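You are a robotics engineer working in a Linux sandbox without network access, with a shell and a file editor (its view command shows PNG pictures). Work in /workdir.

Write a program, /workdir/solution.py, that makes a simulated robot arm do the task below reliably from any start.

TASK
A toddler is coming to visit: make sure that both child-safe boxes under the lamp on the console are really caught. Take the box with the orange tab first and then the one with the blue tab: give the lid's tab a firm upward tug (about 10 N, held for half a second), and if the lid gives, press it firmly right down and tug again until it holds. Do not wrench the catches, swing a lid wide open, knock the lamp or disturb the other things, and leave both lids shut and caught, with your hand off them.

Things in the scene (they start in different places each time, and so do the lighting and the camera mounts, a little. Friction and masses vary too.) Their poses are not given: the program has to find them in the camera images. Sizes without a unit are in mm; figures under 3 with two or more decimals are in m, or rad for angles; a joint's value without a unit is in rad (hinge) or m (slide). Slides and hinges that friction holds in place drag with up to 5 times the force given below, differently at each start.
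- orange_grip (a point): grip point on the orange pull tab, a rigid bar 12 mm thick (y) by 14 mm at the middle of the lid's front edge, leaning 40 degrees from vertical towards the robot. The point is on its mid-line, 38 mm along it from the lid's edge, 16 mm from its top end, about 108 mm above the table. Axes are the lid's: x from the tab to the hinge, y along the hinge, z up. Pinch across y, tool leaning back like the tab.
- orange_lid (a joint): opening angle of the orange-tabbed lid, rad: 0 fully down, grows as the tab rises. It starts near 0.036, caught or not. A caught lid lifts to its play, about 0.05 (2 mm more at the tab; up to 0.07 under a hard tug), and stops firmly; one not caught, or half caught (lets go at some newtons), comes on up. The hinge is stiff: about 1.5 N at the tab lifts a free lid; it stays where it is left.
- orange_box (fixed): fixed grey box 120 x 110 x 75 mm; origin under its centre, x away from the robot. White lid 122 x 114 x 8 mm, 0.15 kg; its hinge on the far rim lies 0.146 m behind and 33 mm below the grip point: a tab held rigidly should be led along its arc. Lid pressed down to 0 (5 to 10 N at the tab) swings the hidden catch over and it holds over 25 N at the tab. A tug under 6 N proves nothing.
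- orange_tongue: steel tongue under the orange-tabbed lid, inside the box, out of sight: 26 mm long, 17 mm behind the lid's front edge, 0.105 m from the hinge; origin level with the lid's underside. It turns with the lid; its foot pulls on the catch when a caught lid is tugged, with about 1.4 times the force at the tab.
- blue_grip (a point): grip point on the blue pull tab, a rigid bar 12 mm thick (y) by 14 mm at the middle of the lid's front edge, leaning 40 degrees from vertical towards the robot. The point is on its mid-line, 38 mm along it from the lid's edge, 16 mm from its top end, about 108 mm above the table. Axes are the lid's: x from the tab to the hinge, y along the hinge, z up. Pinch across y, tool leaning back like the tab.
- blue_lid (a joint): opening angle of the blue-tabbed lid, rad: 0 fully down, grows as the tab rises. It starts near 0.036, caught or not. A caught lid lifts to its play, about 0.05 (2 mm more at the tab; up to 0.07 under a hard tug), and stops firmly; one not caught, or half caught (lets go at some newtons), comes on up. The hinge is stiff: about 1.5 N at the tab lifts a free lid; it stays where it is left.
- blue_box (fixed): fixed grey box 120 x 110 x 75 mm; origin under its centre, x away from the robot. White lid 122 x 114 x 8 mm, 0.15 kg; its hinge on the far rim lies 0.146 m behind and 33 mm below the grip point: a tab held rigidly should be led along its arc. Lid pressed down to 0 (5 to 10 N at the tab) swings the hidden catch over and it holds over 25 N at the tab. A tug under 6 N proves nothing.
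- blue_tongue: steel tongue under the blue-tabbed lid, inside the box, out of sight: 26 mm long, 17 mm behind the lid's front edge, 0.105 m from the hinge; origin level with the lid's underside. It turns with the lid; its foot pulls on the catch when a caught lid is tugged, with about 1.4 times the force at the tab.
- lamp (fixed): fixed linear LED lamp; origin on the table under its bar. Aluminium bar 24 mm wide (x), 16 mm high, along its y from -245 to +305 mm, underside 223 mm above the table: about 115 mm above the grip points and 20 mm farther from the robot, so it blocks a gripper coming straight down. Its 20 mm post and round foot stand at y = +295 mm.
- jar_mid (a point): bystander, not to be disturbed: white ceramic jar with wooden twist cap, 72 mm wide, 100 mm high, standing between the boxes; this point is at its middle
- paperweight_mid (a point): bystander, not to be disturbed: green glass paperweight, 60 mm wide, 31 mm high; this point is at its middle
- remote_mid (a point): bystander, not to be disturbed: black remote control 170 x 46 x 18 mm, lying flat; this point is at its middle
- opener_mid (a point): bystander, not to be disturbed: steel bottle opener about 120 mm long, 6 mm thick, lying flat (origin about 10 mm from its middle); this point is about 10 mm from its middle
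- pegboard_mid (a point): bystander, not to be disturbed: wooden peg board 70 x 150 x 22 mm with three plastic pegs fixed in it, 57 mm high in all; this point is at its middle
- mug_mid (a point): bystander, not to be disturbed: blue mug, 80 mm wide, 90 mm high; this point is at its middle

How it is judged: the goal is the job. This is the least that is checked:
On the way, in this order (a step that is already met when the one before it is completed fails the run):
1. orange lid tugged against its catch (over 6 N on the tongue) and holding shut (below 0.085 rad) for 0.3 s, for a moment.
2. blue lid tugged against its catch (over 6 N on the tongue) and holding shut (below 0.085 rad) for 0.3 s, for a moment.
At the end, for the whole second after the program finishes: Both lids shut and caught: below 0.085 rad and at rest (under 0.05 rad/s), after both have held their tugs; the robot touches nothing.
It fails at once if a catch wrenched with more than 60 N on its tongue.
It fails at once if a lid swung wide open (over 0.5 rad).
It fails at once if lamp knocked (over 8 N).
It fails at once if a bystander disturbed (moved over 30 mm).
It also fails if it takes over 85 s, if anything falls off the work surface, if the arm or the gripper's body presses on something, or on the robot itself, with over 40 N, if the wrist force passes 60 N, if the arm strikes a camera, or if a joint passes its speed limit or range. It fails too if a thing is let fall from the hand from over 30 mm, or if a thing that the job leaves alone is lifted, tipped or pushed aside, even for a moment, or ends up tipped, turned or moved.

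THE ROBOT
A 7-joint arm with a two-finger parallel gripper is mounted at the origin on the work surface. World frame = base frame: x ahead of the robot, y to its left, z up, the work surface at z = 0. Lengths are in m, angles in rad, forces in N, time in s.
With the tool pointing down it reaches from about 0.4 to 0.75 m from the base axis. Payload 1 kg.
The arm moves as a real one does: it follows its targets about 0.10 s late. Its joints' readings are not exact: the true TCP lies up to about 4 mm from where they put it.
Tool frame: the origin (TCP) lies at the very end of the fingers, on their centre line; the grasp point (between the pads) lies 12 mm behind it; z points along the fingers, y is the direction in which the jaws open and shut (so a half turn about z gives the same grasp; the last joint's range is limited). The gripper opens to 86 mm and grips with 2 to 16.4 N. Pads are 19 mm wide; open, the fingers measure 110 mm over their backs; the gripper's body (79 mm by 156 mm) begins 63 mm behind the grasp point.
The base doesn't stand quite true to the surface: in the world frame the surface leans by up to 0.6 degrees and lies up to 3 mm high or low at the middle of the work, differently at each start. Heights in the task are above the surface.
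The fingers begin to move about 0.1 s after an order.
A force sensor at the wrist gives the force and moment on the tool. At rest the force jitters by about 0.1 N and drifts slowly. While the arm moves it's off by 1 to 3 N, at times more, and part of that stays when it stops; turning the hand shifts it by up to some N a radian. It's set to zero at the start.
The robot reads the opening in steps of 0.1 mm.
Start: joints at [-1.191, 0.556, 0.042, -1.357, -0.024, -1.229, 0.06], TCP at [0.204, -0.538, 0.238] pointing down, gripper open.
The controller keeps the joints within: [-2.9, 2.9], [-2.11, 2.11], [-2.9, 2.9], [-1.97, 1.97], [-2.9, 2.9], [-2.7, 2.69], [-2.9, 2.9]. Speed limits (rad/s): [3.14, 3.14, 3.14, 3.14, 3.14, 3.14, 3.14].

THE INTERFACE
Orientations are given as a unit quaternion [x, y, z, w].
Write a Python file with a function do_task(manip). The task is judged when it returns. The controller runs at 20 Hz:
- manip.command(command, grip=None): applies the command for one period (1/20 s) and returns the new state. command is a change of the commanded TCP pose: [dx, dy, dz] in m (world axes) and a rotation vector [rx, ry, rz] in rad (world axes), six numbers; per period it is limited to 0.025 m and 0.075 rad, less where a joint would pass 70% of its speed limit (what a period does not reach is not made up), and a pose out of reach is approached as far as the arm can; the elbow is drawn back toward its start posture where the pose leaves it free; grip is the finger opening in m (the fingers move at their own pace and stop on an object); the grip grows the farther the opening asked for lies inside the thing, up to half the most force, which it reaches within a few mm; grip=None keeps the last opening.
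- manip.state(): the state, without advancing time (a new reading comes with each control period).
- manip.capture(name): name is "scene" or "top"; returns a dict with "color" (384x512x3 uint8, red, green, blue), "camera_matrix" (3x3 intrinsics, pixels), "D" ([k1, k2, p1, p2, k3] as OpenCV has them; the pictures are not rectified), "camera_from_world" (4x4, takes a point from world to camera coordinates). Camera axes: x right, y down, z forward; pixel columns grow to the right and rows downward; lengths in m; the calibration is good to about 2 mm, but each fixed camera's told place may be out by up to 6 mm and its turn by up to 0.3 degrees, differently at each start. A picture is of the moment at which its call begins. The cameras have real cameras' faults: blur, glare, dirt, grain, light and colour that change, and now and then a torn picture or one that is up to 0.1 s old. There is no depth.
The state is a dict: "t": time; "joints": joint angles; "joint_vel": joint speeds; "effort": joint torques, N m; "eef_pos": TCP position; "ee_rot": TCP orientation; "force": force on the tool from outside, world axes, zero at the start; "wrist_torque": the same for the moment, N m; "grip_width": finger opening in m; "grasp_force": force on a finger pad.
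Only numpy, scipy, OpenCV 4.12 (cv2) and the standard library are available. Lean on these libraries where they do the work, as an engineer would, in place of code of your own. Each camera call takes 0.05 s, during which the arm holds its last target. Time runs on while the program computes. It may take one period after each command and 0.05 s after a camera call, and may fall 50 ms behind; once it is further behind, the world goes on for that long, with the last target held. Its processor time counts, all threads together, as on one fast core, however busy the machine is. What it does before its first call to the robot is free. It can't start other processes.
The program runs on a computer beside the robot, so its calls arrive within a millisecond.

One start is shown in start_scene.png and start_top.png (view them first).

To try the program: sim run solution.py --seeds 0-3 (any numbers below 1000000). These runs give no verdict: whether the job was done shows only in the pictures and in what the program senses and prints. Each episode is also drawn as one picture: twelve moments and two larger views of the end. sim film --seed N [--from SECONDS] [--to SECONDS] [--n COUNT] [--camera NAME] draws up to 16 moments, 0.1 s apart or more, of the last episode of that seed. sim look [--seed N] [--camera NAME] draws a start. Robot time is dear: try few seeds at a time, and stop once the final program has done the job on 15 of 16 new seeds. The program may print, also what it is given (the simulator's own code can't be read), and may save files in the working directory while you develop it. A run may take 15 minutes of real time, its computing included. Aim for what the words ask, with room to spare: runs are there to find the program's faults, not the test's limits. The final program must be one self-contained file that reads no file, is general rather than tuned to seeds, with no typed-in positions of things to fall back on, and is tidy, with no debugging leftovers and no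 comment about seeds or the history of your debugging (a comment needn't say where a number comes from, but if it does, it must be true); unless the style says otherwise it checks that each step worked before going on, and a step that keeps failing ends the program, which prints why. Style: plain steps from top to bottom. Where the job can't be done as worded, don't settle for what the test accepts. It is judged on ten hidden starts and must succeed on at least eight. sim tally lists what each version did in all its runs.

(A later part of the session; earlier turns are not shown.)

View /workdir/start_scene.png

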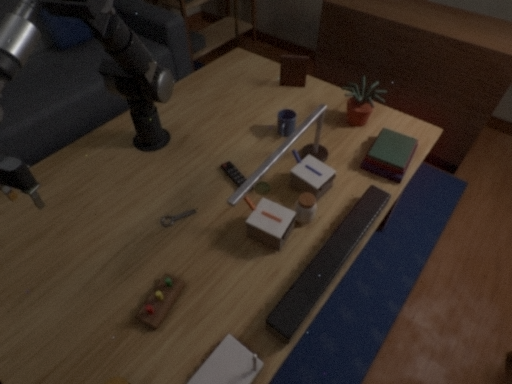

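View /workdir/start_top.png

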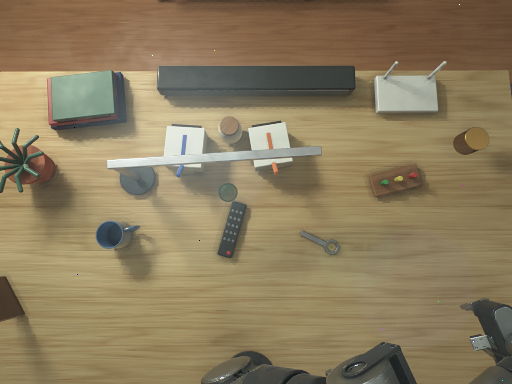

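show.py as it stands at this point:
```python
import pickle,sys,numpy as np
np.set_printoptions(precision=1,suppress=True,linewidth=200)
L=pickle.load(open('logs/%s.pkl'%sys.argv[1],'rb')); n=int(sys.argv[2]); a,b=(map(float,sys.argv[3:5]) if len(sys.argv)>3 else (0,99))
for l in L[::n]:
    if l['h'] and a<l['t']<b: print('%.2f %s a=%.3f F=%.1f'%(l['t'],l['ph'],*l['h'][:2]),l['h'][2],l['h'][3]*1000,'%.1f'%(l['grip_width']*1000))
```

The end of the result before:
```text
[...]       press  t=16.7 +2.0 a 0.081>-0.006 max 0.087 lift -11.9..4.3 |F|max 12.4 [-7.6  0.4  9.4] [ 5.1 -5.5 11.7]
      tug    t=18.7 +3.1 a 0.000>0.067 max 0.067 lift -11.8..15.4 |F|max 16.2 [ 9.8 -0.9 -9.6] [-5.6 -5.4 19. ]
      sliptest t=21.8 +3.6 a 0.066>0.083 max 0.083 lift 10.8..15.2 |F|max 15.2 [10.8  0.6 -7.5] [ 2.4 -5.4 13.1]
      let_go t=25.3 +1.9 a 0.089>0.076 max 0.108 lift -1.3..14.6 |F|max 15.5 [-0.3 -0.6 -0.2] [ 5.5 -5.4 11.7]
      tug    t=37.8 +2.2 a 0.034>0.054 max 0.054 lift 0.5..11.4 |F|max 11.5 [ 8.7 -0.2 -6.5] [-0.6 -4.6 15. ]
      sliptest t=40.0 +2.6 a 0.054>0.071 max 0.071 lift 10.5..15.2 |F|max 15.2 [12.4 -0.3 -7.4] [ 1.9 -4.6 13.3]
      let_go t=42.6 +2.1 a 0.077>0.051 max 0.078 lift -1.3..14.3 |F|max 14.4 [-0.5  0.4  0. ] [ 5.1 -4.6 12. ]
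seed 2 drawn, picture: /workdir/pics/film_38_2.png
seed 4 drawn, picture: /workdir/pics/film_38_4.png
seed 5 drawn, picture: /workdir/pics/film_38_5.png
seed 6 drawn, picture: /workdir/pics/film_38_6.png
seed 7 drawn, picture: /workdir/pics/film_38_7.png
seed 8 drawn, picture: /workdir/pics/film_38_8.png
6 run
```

```bash
cd /workdir; echo seed5; python3 show.py 1799188764197379827 2 34.8 48.3; echo seed8;  python3 show.py 1799188780466749364 2 16.6 22; echo seed7; python3 show.py 1799188782744896594 4 46.4 51.3
```

```bash
cd /workdir; python3 - <<'E'
import pickle,numpy as np
np.set_printoptions(precision=2,suppress=True,linewidth=200)
for k in (1799188780466749364,1799188764197379827):
    L=pickle.load(open('logs/%d.pkl'%k,'rb')); V=np.array([abs(l['joint_vel']).max() for l in L]); i=V.argmax()
    for l in L[i-24:i+40:4]: print('%.1f'%l['t'],l['ph'],(l['eef_pos']*1e3).round(),l['joints'],'%.2f'%abs(l['joint_vel']).max())
    print()
E
```

```text
seed5
34.92 tug a=0.040 F=0.8 [ 0.6 -1.1 -0.4] [ 0.3 -1.5 14.9] 12.1
35.02 tug a=0.040 F=0.9 [ 1.1 -0.7  0. ] [ 0.3 -1.5 14.9] 12.1
35.12 tug a=0.040 F=2.6 [ 2.9 -1.  -0.3] [ 0.3 -1.5 14.9] 12.1
35.22 tug a=0.045 F=2.7 [ 2.7 -1.1 -0.9] [ 0.9 -1.5 14.5] 12.1
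35.32 tug a=0.048 F=2.6 [ 3.7 -0.3  0.7] [ 1.3 -1.4 14.3] 12.1
35.42 tug a=0.054 F=3.0 [ 3.8 -0.3  0.2] [ 2.1 -1.4 13.8] 12.1
35.52 tug a=0.057 F=6.6 [ 4.9 -0.9 -4.5] [ 2.3 -1.4 13.5] 12.1
35.62 tug a=0.057 F=8.2 [ 6.1 -0.9 -5.5] [ 2.5 -1.4 13.5] 12.1
35.72 tug a=0.058 F=9.8 [ 6.9 -1.  -7.2] [ 2.5 -1.4 13.4] 12.1
35.82 tug a=0.059 F=10.2 [ 7.2 -1.1 -7.5] [ 2.7 -1.3 13.3] 12.1
35.92 tug a=0.060 F=11.2 [ 7.5 -0.9 -8.9] [ 2.8 -1.3 13.2] 12.1
36.02 tug a=0.060 F=12.1 [ 8.  -1.1 -9.7] [ 2.8 -1.3 13.2] 12.1
36.12 tug a=0.060 F=8.7 [ 7.6 -0.7 -4.3] [ 2.8 -1.3 13.3] 12.1
36.22 tug a=0.060 F=8.2 [ 7.3 -0.7 -3.9] [ 2.8 -1.3 13.3] 12.1
36.32 tug a=0.060 F=8.2 [ 7.1 -0.7 -4.1] [ 2.8 -1.3 13.3] 12.1
36.42 tug a=0.060 F=8.4 [ 7.5 -0.5 -4.1] [ 2.8 -1.3 13.3] 12.1
36.52 tug a=0.060 F=8.1 [ 7.3 -0.6 -3.8] [ 2.8 -1.3 13.3] 12.1
36.62 tug a=0.060 F=8.4 [ 7.4 -0.4 -4. ] [ 2.8 -1.3 13.3] 12.1
36.72 tug a=0.060 F=8.5 [ 7.8 -0.5 -3.7] [ 2.8 -1.3 13.3] 12.1
36.82 tug a=0.060 F=7.9 [ 7.8 -0.9 -2.7] [ 2.8 -1.3 13.3] 12.1
36.92 tug a=0.060 F=7.5 [ 8.1 -0.7 -1.5] [ 2.8 -1.3 13.3] 12.1
37.02 tug a=0.060 F=7.3 [ 8.3 -0.6 -0.8] [ 2.7 -1.3 13.3] 12.1
37.12 tug a=0.060 F=7.0 [ 8.3 -0.6 -0.4] [ 2.7 -1.3 13.3] 12.1
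37.22 tug a=0.059 F=6.7 [ 8.3 -0.5  0.2] [ 2.7 -1.3 13.3] 12.1
37.32 tug a=0.059 F=6.8 [ 8.6 -0.6  0.4] [ 2.7 -1.3 13.3] 12.1
37.42 tug a=0.059 F=6.5 [ 8.6 -0.2  1. ] [ 2.7 -1.3 13.4] 12.1
37.52 tug a=0.059 F=6.1 [ 8.7 -0.5  1.7] [ 2.7 -1.3 13.4] 12.1
37.62 tug a=0.059 F=6.1 [ 9.  -0.5  2.2] [ 2.7 -1.3 13.4] 12.1
37.72 tug a=0.059 F=7.5 [ 9.4 -0.8  0.3] [ 2.7 -1.3 13.4] 12.1
37.82 tug a=0.059 F=8.0 [ 9.3 -0.8 -0.6] [ 2.7 -1.3 13.3] 12.1
37.92 tug a=0.059 F=8.3 [ 9.7 -1.  -0.7] [ 2.7 -1.3 13.3] 12.1
38.02 tug a=0.059 F=8.1 [ 9.5 -1.  -0.6] [ 2.7 -1.3 13.3] 12.1
38.12 tug a=0.059 F=8.5 [ 9.8 -0.7 -0.8] [ 2.7 -1.3 13.3] 12.1
38.22 tug a=0.059 F=8.1 [ 9.6 -0.7 -0.4] [ 2.7 -1.3 13.3] 12.1
38.32 tug a=0.059 F=7.6 [ 9.8 -0.8  0.7] [ 2.7 -1.3 13.4] 12.1
38.42 tug a=0.059 F=7.3 [ 9.9 -0.9  1.5] [ 2.7 -1.3 13.4] 12.1
38.52 tug a=0.059 F=9.0 [10.3 -0.8 -0.9] [ 2.7 -1.3 13.3] 12.1
38.62 tug a=0.060 F=9.4 [10.5 -0.8 -1.4] [ 2.7 -1.3 13.3] 12.1
38.72 tug a=0.060 F=9.0 [10.3 -1.  -1.1] [ 2.7 -1.3 13.3] 12.1
38.82 tug a=0.060 F=9.2 [10.3 -1.  -1.3] [ 2.7 -1.3 13.3] 12.1
38.92 tug a=0.060 F=9.4 [10.8 -1.  -1. ] [ 2.7 -1.3 13.3] 12.1
39.02 tug a=0.060 F=9.3 [10.4 -1.  -1.5] [ 2.7 -1.3 13.3] 12.1
39.12 tug a=0.060 F=9.2 [10.5 -0.8 -1. ] [ 2.7 -1.3 13.3] 12.1
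39.22 tug a=0.060 F=8.9 [11.  -0.9  0.1] [ 2.8 -1.3 13.3] 12.1
39.32 tug a=0.060 F=8.4 [10.5 -1.2  0.3] [ 2.8 -1.3 13.3] 12.1
39.42 tug a=0.060 F=9.1 [11.1 -1.1 -0. ] [ 2.8 -1.3 13.3] 12.1
39.52 tug a=0.060 F=10.0 [11.3 -0.9 -1.3] [ 2.8 -1.3 13.3] 12.1
39.62 tug a=0.060 F=9.7 [11.1 -0.8 -1. ] [ 2.8 -1.3 13.3] 12.1
39.72 tug a=0.060 F=9.8 [11.3 -1.2 -0.9] [ 2.8 -1.3 13.3] 12.1
39.82 tug a=0.060 F=10.2 [11.7 -1.1 -1.1] [ 2.8 -1.3 13.3] 12.1
39.92 tug a=0.060 F=10.0 [11.5 -1.1 -1. ] [ 2.8 -1.3 13.3] 12.1
40.02 tug a=0.060 F=10.1 [11.6 -1.  -1.1] [ 2.8 -1.3 13.3] 12.1
40.12 tug a=0.060 F=9.8 [11.3 -1.  -1. ] [ 2.8 -1.3 13.3] 12.1
40.22 tug a=0.060 F=10.0 [11.4 -1.1 -1.2] [ 2.8 -1.3 13.3] 12.1
40.32 tug a=0.060 F=9.9 [11.3 -0.8 -1.1] [ 2.8 -1.3 13.3] 12.1
40.42 tug a=0.060 F=9.9 [11.4 -0.9 -0.9] [ 2.8 -1.3 13.3] 12.1
40.52 tug a=0.060 F=9.4 [11.8 -0.9  0.4] [ 2.8 -1.3 13.3] 12.1
40.62 tug a=0.065 F=5.4 [10.5  0.1  5.5] [ 3.5 -1.3 12.9] 12.1
40.72 press a=0.090 F=1.6 [ 8.5 -0.1  9.3] [ 6.8 -1.3 11.3] 12.1
40.82 press a=0.094 F=1.7 [ 7.2 -0.7  7.1] [ 7.3 -1.3 10.9] 12.1
40.92 press a=0.103 F=2.5 [ 3.2 -0.4  0.2] [ 8.4 -1.3 10.2] 12.1
41.02 press a=0.109 F=-0.7 [1.3 0.2 3. ] [ 9.2 -1.2  9.7] 12.1
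41.12 press a=0.103 F=-1.8 [0.7 0.8 4.1] [ 8.5 -1.2 10.1] 12.1
41.22 press a=0.102 F=-1.5 [-0.3  0.8  2.3] [ 8.4 -1.2 10.2] 12.1
41.32 press a=0.098 F=-2.3 [-0.6  0.3  3.2] [ 7.8 -1.2 10.6] 12.1
41.42 press a=0.094 F=-2.2 [-0.   0.9  3.7] [ 7.2 -1.2 10.9] 12.1
41.52 press a=0.086 F=-2.0 [-1.  -0.1  2.1] [ 6.3 -1.2 11.4] 12.1
41.62 press a=0.078 F=-2.1 [-1.5 -0.   1.6] [ 5.2 -1.2 12.1] 12.1
41.72 press a=0.065 F=-1.4 [-1.7  0.4  0. ] [ 3.6 -1.3 13.2] 12.1
41.82 press a=0.051 F=-2.0 [-2.4  0.4 -0. ] [ 1.9 -1.3 14.3] 12.1
41.92 press a=0.037 F=-1.8 [-2.6  0.9 -0.6] [ 0.1 -1.4 15.5] 12.1
42.02 press a=0.031 F=-6.9 [-3.6  0.9  6.9] [-0.7 -1.4 16. ] 12.1
42.12 press a=0.022 F=-5.7 [-4.1  0.9  4.1] [-1.7 -1.4 16.8] 12.1
42.22 press a=0.019 F=-6.1 [-4.   0.3  5. ] [-2.  -1.4 17. ] 12.1
42.32 press a=0.015 F=-5.8 [-3.8  0.8  4.7] [-2.5 -1.4 17.3] 12.1
42.42 press a=0.013 F=-5.8 [-3.9  0.7  4.5] [-2.7 -1.4 17.5] 12.1
42.52 press a=0.012 F=-5.7 [-3.7  0.6  4.7] [-2.9 -1.4 17.6] 12.1
42.62 press a=0.012 F=-6.0 [-3.8  1.   5. ] [-3.  -1.4 17.7] 12.1
42.72 press a=0.012 F=-6.1 [-4.   0.8  4.9] [-3.  -1.4 17.7] 12.1
42.82 press a=0.011 F=-5.9 [-3.8  0.9  4.7] [-3.  -1.4 17.7] 12.1
42.92 press a=0.008 F=-6.0 [-4.3  0.6  4.3] [-3.4 -1.4 18. ] 12.1
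43.02 press a=0.006 F=-5.8 [-4.1  0.9  4.2] [-3.7 -1.4 18.2] 12.1
43.12 press a=0.005 F=-8.8 [-4.5  1.   9. ] [-3.7 -1.4 18.3] 12.1
43.22 press a=0.005 F=-8.1 [-4.7  1.4  7.4] [-3.7 -1.4 18.3] 12.1
43.32 press a=0.005 F=-9.2 [-4.8  1.1  9.2] [-3.7 -1.4 18.3] 12.1
43.42 press a=0.005 F=-7.5 [-4.6  1.2  6.4] [-3.7 -1.4 18.3] 12.1
43.52 press a=0.005 F=-9.2 [-4.8  1.6  9.2] [-3.7 -1.4 18.3] 12.1
43.62 press a=0.005 F=-7.7 [-4.8  1.4  6.6] [-3.7 -1.4 18.3] 12.1
43.72 press a=0.005 F=-9.2 [-4.9  1.5  9. ] [-3.8 -1.4 18.3] 12.1
43.82 press a=0.005 F=-7.5 [-4.5  1.4  6.7] [-3.7 -1.4 18.3] 12.1
43.92 press a=0.005 F=-9.0 [-4.7  1.3  9. ] [-3.8 -1.4 18.3] 12.1
44.02 press a=0.005 F=-7.6 [-4.6  1.2  6.6] [-3.7 -1.4 18.3] 12.1
44.12 press a=0.005 F=-9.3 [-4.7  1.2  9.5] [-3.7 -1.4 18.3] 12.1
44.22 press a=0.005 F=-7.5 [-4.8  0.8  6.2] [-3.7 -1.4 18.3] 12.1
44.32 press a=0.005 F=-9.3 [-5.   1.3  9. ] [-3.8 -1.4 18.3] 12.1
44.42 press a=0.005 F=-8.2 [-4.8  0.6  7.5] [-3.7 -1.4 18.3] 12.1
44.52 press a=0.005 F=-9.3 [-4.9  1.1  9.1] [-3.8 -1.4 18.3] 12.1
44.62 press a=0.005 F=-10.4 [-5.4  0.9 10.5] [-3.8 -1.4 18.3] 12.1
44.72 press a=0.005 F=-9.1 [-5.4  0.7  8.1] [-3.8 -1.4 18.3] 12.1
44.82 press a=0.005 F=-10.3 [-5.3  0.8 10.3] [-3.8 -1.4 18.3] 12.1
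44.92 press a=0.005 F=-9.4 [-5.   0.6  9.2] [-3.8 -1.4 18.3] 12.1
45.02 press a=0.005 F=-9.6 [-5.1  0.7  9.5] [-3.8 -1.4 18.3] 12.1
45.12 press a=0.005 F=-9.1 [-5.   0.9  8.7] [-3.8 -1.4 18.3] 12.1
45.22 press a=0.005 F=-9.4 [-5.   0.8  9.1] [-3.8 -1.4 18.3] 12.1
45.32 press a=0.005 F=-8.1 [-5.   0.7  6.8] [-3.8 -1.4 18.3] 12.1
45.42 press a=0.004 F=-11.7 [-5.6  1.  12.3] [-3.8 -1.4 18.4] 12.1
45.52 press a=0.004 F=-11.5 [-5.6  1.  12.1] [-3.8 -1.4 18.4] 12.1
45.62 tug a=0.000 F=-10.4 [-5.6  1.  10.1] [-3.8 -1.4 18.4] 12.1
45.72 tug a=0.000 F=-11.5 [-6.   1.4 11.5] [-3.8 -1.4 18.4] 12.1
45.82 tug a=0.000 F=-9.6 [-4.3  0.5 10.7] [-3.8 -1.4 18.4] 12.1
45.92 tug a=0.001 F=-6.5 [-2.7  1.1  7.5] [-3.7 -1.5 18.3] 12.1
46.02 tug a=0.001 F=-4.4 [-1.   1.5  6.1] [-3.7 -1.5 18.3] 12.1
46.12 tug a=0.001 F=-4.4 [-0.3  1.4  7.3] [-3.7 -1.5 18.3] 12.1
46.22 tug a=0.001 F=-5.1 [-1.   1.2  7.4] [-3.7 -1.5 18.3] 12.1
46.32 tug a=0.001 F=-4.6 [-0.7  1.   7. ] [-3.7 -1.5 18.3] 12.1
46.42 tug a=0.001 F=-4.7 [-0.7  1.3  7.3] [-3.7 -1.5 18.3] 12.1
46.52 tug a=0.001 F=-4.7 [-0.6  1.3  7.2] [-3.7 -1.5 18.3] 12.1
46.62 tug a=0.002 F=-2.6 [0.1 1.3 4.6] [-3.6 -1.5 18.2] 12.1
46.72 tug a=0.002 F=0.3 [0.9 1.3 0.9] [-3.6 -1.5 18.2] 12.1
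46.82 tug a=0.004 F=2.2 [ 1.4  1.2 -1.7] [-3.4 -1.5 18. ] 12.1
46.92 tug a=0.005 F=2.8 [ 1.9  0.1 -2.2] [-3.2 -1.5 17.9] 12.1
47.02 tug a=0.009 F=3.0 [ 2.8 -1.8 -1.3] [-2.8 -1.6 17.6] 12.1
47.12 tug a=0.016 F=2.8 [ 4.3 -1.   1.3] [-1.9 -1.5 17. ] 12.1
47.22 tug a=0.027 F=3.7 [ 4.8 -0.8  0.4] [-0.5 -1.5 16.1] 12.1
47.32 tug a=0.040 F=2.8 [ 4.3 -0.5  1.3] [ 1.1 -1.5 15. ] 12.1
47.42 tug a=0.054 F=2.9 [ 4.9 -0.3  1.9] [ 2.8 -1.4 13.9] 12.1
47.52 tug a=0.057 F=9.9 [ 6.3 -1.4 -8.2] [ 3.2 -1.4 13.5] 12.1
47.62 tug a=0.058 F=13.2 [  8.2  -1.7 -11.4] [ 3.3 -1.4 13.5] 12.1
47.72 tug a=0.060 F=13.6 [  9.   -1.4 -10.7] [ 3.6 -1.4 13.2] 12.1
47.82 tug a=0.063 F=13.8 [  9.7  -1.6 -10.1] [ 3.9 -1.4 13. ] 12.1
47.92 tug a=0.065 F=14.0 [10.2 -1.3 -9.8] [ 4.1 -1.4 12.9] 12.1
48.02 tug a=0.065 F=12.1 [10.1 -1.  -6.7] [ 4.2 -1.4 12.9] 12.1
48.12 tug a=0.065 F=12.9 [10.1 -1.4 -8. ] [ 4.2 -1.4 12.9] 12.1
48.22 sliptest a=0.065 F=12.4 [10.3 -1.  -7. ] [ 4.2 -1.4 12.9] 12.1
seed8
16.64 tug a=0.077 F=4.7 [ 4.3  0.2 -2.2] [ 4.5 -5.5 12. ] 12.1
16.74 press a=0.085 F=4.1 [ 3.2 -0.2 -2.5] [ 5.6 -5.5 11.3] 12.1
16.84 press a=0.087 F=2.1 [ 2.2 -0.  -0.6] [ 5.9 -5.5 11.2] 12.1
16.94 press a=0.087 F=-2.6 [-0.2  0.4  4.1] [ 5.8 -5.4 11.3] 12.1
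17.04 press a=0.084 F=-3.0 [-2.2  0.3  2.2] [ 5.5 -5.4 11.4] 12.1
17.14 press a=0.083 F=-3.2 [-2.2  0.3  2.5] [ 5.4 -5.4 11.5] 12.1
17.24 press a=0.082 F=-3.7 [-1.9  0.1  3.7] [ 5.2 -5.4 11.6] 12.1
17.34 press a=0.081 F=-3.6 [-2.   0.8  3.5] [ 5.  -5.4 11.7] 12.1
17.44 press a=0.077 F=-3.5 [-3.7  0.4  0.9] [ 4.6 -5.4 12. ] 12.1
17.54 press a=0.070 F=-3.4 [-4.3 -1.1 -0.3] [ 3.7 -5.5 12.5] 12.1
17.64 press a=0.057 F=-3.5 [-4.6 -1.  -0.5] [ 2.1 -5.4 13.5] 12.1
17.74 press a=0.045 F=-3.3 [-4.9  0.3 -1.2] [ 0.4 -5.4 14.6] 12.1
17.84 press a=0.030 F=-3.2 [-5.2 -0.1 -1.9] [-1.4 -5.4 15.8] 12.1
17.94 press a=0.023 F=-9.0 [-6.3 -0.5  6.8] [-2.2 -5.4 16.4] 12.1
18.04 press a=0.013 F=-7.9 [-6.8  0.2  4. ] [-3.5 -5.4 17.3] 12.1
18.14 press a=0.009 F=-8.7 [-6.6 -0.1  5.9] [-3.9 -5.4 17.6] 12.1
18.24 press a=0.001 F=-8.3 [-7.  -0.2  4.5] [-4.8 -5.4 18.3] 12.1
18.34 press a=-0.003 F=-8.5 [-6.4 -0.   5.6] [-5.3 -5.4 18.7] 12.1
18.44 press a=-0.006 F=-10.8 [-7.1  0.1  8.7] [-5.6 -5.4 19. ] 12.1
18.54 press a=-0.006 F=-11.9 [-7.7  0.3  9.6] [-5.6 -5.4 19. ] 12.1
18.64 press a=-0.006 F=-11.7 [-7.6  0.4  9.4] [-5.6 -5.4 19. ] 12.1
18.74 tug a=0.000 F=-11.6 [-7.   0.6 10.1] [-5.6 -5.4 19. ] 12.1
18.84 tug a=0.000 F=-11.0 [-6.1  0.4 10.5] [-5.6 -5.4 19. ] 12.1
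18.94 tug a=0.001 F=-6.6 [-4.6  0.2  4.8] [-5.6 -5.4 18.9] 12.1
19.04 tug a=0.001 F=-5.2 [-3.5 -0.3  4.2] [-5.5 -5.4 18.9] 12.1
19.14 tug a=0.001 F=-5.6 [-3.1 -0.   5.4] [-5.5 -5.4 18.9] 12.1
19.24 tug a=0.001 F=-5.9 [-3.1  0.2  5.9] [-5.5 -5.4 18.9] 12.1
19.34 tug a=0.001 F=-5.7 [-3.  -0.   5.7] [-5.5 -5.4 18.9] 12.1
19.44 tug a=0.001 F=-5.8 [-3.   0.2  5.8] [-5.5 -5.4 18.9] 12.1
19.54 tug a=0.001 F=-5.8 [-3.  -0.1  5.8] [-5.5 -5.4 18.9] 12.1
19.64 tug a=0.001 F=-5.7 [-2.8  0.   5.9] [-5.5 -5.4 18.9] 12.1
19.74 tug a=0.001 F=-5.5 [-2.3  0.2  6.3] [-5.5 -5.4 18.9] 12.1
19.84 tug a=0.001 F=-5.6 [-2.3  0.1  6.3] [-5.5 -5.4 18.9] 12.1
19.94 tug a=0.001 F=-4.6 [-2.5  0.2  4.5] [-5.5 -5.4 18.9] 12.1
20.04 tug a=0.001 F=-1.6 [-1.7  0.3  0.4] [-5.5 -5.4 18.9] 12.1
20.14 tug a=0.002 F=1.9 [-0.3  0.3 -3.8] [-5.4 -5.4 18.8] 12.1
20.24 tug a=0.003 F=2.9 [ 0.4  0.7 -4.4] [-5.3 -5.4 18.7] 12.1
20.34 tug a=0.004 F=3.2 [ 0.6  0.4 -4.7] [-5.2 -5.4 18.6] 12.1
20.44 tug a=0.006 F=4.5 [ 2.2  0.5 -4.6] [-4.9 -5.4 18.4] 12.1
20.54 tug a=0.008 F=4.4 [ 2.9 -0.6 -3.6] [-4.6 -5.5 18.2] 12.1
20.64 tug a=0.010 F=4.6 [ 4.  -1.2 -2.3] [-4.4 -5.5 18.1] 12.1
20.74 tug a=0.013 F=4.9 [ 5.2  0.1 -1.1] [-4.1 -5.4 17.8] 12.1
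20.84 tug a=0.020 F=4.7 [ 4.9  0.2 -1.3] [-3.2 -5.4 17.3] 12.1
20.94 tug a=0.032 F=4.1 [ 4.6  0.2 -0.5] [-1.7 -5.4 16.2] 12.1
21.04 tug a=0.044 F=4.8 [6.  0.  0.2] [-0.2 -5.4 15.2] 12.1
21.14 tug a=0.055 F=5.2 [ 5.3  0.1 -1.6] [ 1.1 -5.4 14.3] 12.1
21.24 tug a=0.057 F=12.5 [  6.6  -0.9 -12.4] [ 1.3 -5.5 14. ] 12.1
21.34 tug a=0.060 F=12.5 [ 8.7 -0.6 -9.4] [ 1.6 -5.5 13.7] 12.1
21.44 tug a=0.060 F=14.4 [  9.3  -0.8 -11.7] [ 1.7 -5.5 13.7] 12.1
21.54 tug a=0.066 F=13.4 [  9.2  -0.8 -10.1] [ 2.3 -5.5 13.2] 12.1
21.64 tug a=0.066 F=15.4 [  9.9  -0.9 -12.7] [ 2.3 -5.5 13.2] 12.1
21.74 tug a=0.067 F=13.5 [ 9.8 -0.9 -9.6] [ 2.4 -5.4 13.1] 12.1
21.84 sliptest a=0.066 F=10.8 [ 9.3 -0.8 -5.7] [ 2.4 -5.4 13.2] 12.1
21.94 sliptest a=0.066 F=12.0 [ 9.2 -1.1 -7.8] [ 2.4 -5.4 13.1] 12.1
seed7
46.54 let_go a=0.072 F=16.2 [14.9  0.9 -7. ] [ 4.9  3.9 12.7] 12.1
46.74 let_go a=0.072 F=13.9 [12.8 -0.  -6. ] [ 4.9  3.9 12.8] 12.1
46.94 let_go a=0.071 F=10.5 [10.7 -0.7 -3. ] [ 4.8  3.9 12.8] 12.1
47.14 let_go a=0.071 F=11.1 [10.7 -0.4 -4.1] [ 4.8  3.9 12.8] 12.1
47.34 let_go a=0.071 F=9.4 [10.5 -0.5 -1.5] [ 4.8  3.9 12.8] 12.1
47.54 let_go a=0.071 F=9.5 [10.4 -0.8 -1.7] [ 4.8  3.9 12.8] 12.1
47.74 let_go a=0.071 F=8.4 [10.  -0.7 -0.4] [ 4.8  3.9 12.8] 12.1
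47.94 let_go a=0.071 F=8.9 [ 9.8 -0.9 -1.6] [ 4.8  3.9 12.8] 12.1
48.14 let_go a=0.071 F=7.9 [ 9.7 -1.1  0.1] [ 4.7  3.9 12.8] 12.1
48.34 let_go a=0.071 F=8.2 [ 9.5 -1.3 -0.7] [ 4.7  3.9 12.8] 12.1
48.54 let_go a=0.071 F=7.1 [ 9.4 -1.3  1. ] [ 4.7  3.9 12.9] 12.1
48.74 let_go a=0.071 F=7.6 [ 9.2 -1.3 -0.2] [ 4.7  3.8 12.9] 12.1
48.94 let_go a=0.070 F=6.2 [ 8.8 -1.7  1.8] [ 4.7  3.8 12.9] 12.1
49.14 let_go a=0.070 F=6.2 [ 8.7 -1.6  1.5] [ 4.7  3.8 12.9] 12.1
49.34 let_go a=0.070 F=5.0 [ 7.8 -1.7  2.3] [ 4.6  3.8 12.9] 12.1
49.54 let_go a=0.070 F=5.8 [ 8.1 -1.7  1.4] [ 4.6  3.8 12.9] 12.1
49.74 let_go a=0.070 F=4.7 [ 7.5 -1.8  2.4] [ 4.6  3.8 12.9] 12.1
49.94 let_go a=0.070 F=4.2 [ 7.  -1.6  2.7] [ 4.6  3.8 12.9] 12.1
50.14 let_go a=0.070 F=3.7 [ 7.2 -2.1  3.7] [ 4.6  3.8 12.9] 12.1
50.34 let_go a=0.070 F=3.3 [ 6.5 -1.8  3.5] [ 4.6  3.8 12.9] 12.1
50.54 let_go a=0.069 F=3.7 [ 6.5 -1.7  2.7] [ 4.6  3.8 12.9] 12.1
50.74 let_go a=0.057 F=-0.2 [-0.5 -0.1 -0.4] [ 2.6  1.9 13.5] 40.7
50.94 let_go a=0.004 F=-0.2 [-0.5 -0.8 -0.3] [-6.4  3.9 14.6] 49.8
51.14 let_go a=-0.016 F=-0.3 [-0.5 -0.  -0.1] [-9.6  4.6 14.9] 50.0
```

```text
28.1 move [575. 179. 147.] [ 0.81  0.67 -0.49 -1.88  0.66 -0.01 -0.18] 0.03
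28.3 move [575. 179. 147.] [ 0.81  0.67 -0.49 -1.88  0.66 -0.01 -0.18] 0.00
28.5 move [574. 176. 147.] [ 0.81  0.67 -0.49 -1.89  0.66 -0.01 -0.19] 0.14
28.7 move [575. 166. 147.] [ 0.77  0.65 -0.46 -1.9   0.65  0.01 -0.21] 0.29
28.9 move [576. 147. 147.] [ 0.69  0.62 -0.41 -1.93  0.64  0.03 -0.24] 0.43
29.1 move [577. 124. 147.] [ 0.59  0.58 -0.34 -1.96  0.66  0.05 -0.34] 1.11
29.3 move [579.  97. 148.] [ 0.44  0.53 -0.24 -1.97  0.93  0.05 -0.71] 2.15
29.5 move [580.  69. 149.] [ 0.29  0.5  -0.17 -1.97  1.25  0.02 -1.11] 1.72
29.7 move [579.  50. 148.] [ 0.2   0.49 -0.17 -1.97  1.53 -0.03 -1.45] 1.23
29.9 move [578.  22. 149.] [ 0.17  0.5  -0.23 -1.97  1.6  -0.11 -1.57] 0.34
30.1 move [581.  -3. 149.] [ 0.13  0.51 -0.26 -1.95  1.6  -0.17 -1.61] 0.26
30.3 move [583. -25. 148.] [ 0.09  0.53 -0.28 -1.94  1.58 -0.21 -1.62] 0.18
30.5 move [584. -41. 147.] [ 0.06  0.53 -0.29 -1.93  1.57 -0.24 -1.63] 0.11
30.7 move [584. -48. 147.] [ 0.05  0.54 -0.3  -1.93  1.56 -0.25 -1.64] 0.03
30.9 move [585. -49. 147.] [ 0.05  0.54 -0.3  -1.93  1.56 -0.26 -1.64] 0.00
31.1 move [585. -49. 147.] [ 0.05  0.54 -0.3  -1.93  1.56 -0.26 -1.64] 0.00

25.7 move [611. 157. 148.] [ 0.92  0.84 -0.66 -1.79  0.07 -0.1   0.71] 0.17
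25.9 move [610. 138. 148.] [ 0.87  0.81 -0.64 -1.82  0.06 -0.06  0.68] 0.26
26.1 move [608. 113. 148.] [ 0.81  0.78 -0.61 -1.86  0.04 -0.02  0.63] 0.35
26.3 move [606.  84. 148.] [ 0.73  0.74 -0.57 -1.9   0.03  0.02  0.57] 0.45
26.5 move [604.  53. 148.] [ 0.63  0.7  -0.51 -1.94  0.02  0.06  0.49] 0.62
26.7 move [602.  22. 148.] [ 0.51  0.65 -0.43 -1.96  0.14  0.07  0.27] 1.63
26.9 move [600.  -9. 149.] [ 0.35  0.59 -0.32 -1.97  0.39  0.07 -0.09] 1.85
27.1 move [598. -35. 150.] [ 0.19  0.54 -0.2  -1.97  0.65  0.06 -0.45] 1.75
27.3 move [597. -56. 150.] [ 0.04  0.51 -0.11 -1.97  0.89  0.05 -0.79] 1.53
27.5 move [595. -70. 150.] [-0.07  0.49 -0.04 -1.97  1.11  0.03 -1.06] 1.16
27.7 move [595. -77. 150.] [-0.12  0.48 -0.   -1.97  1.24  0.03 -1.22] 0.32
27.9 move [595. -73. 149.] [-0.12  0.48  0.   -1.97  1.26  0.02 -1.24] 0.06
28.1 move [597. -71. 148.] [-0.15  0.48  0.03 -1.97  1.3   0.03 -1.29] 0.21
28.3 move [603. -70. 143.] [-0.16  0.49  0.07 -1.97  1.19  0.06 -1.17] 0.62
28.5 move [610. -71. 130.] [-0.18  0.52  0.11 -1.97  1.08  0.09 -1.07] 0.50
28.7 move [619. -71. 118.] [-0.19  0.55  0.13 -1.96  0.99  0.11 -0.97] 0.44
```

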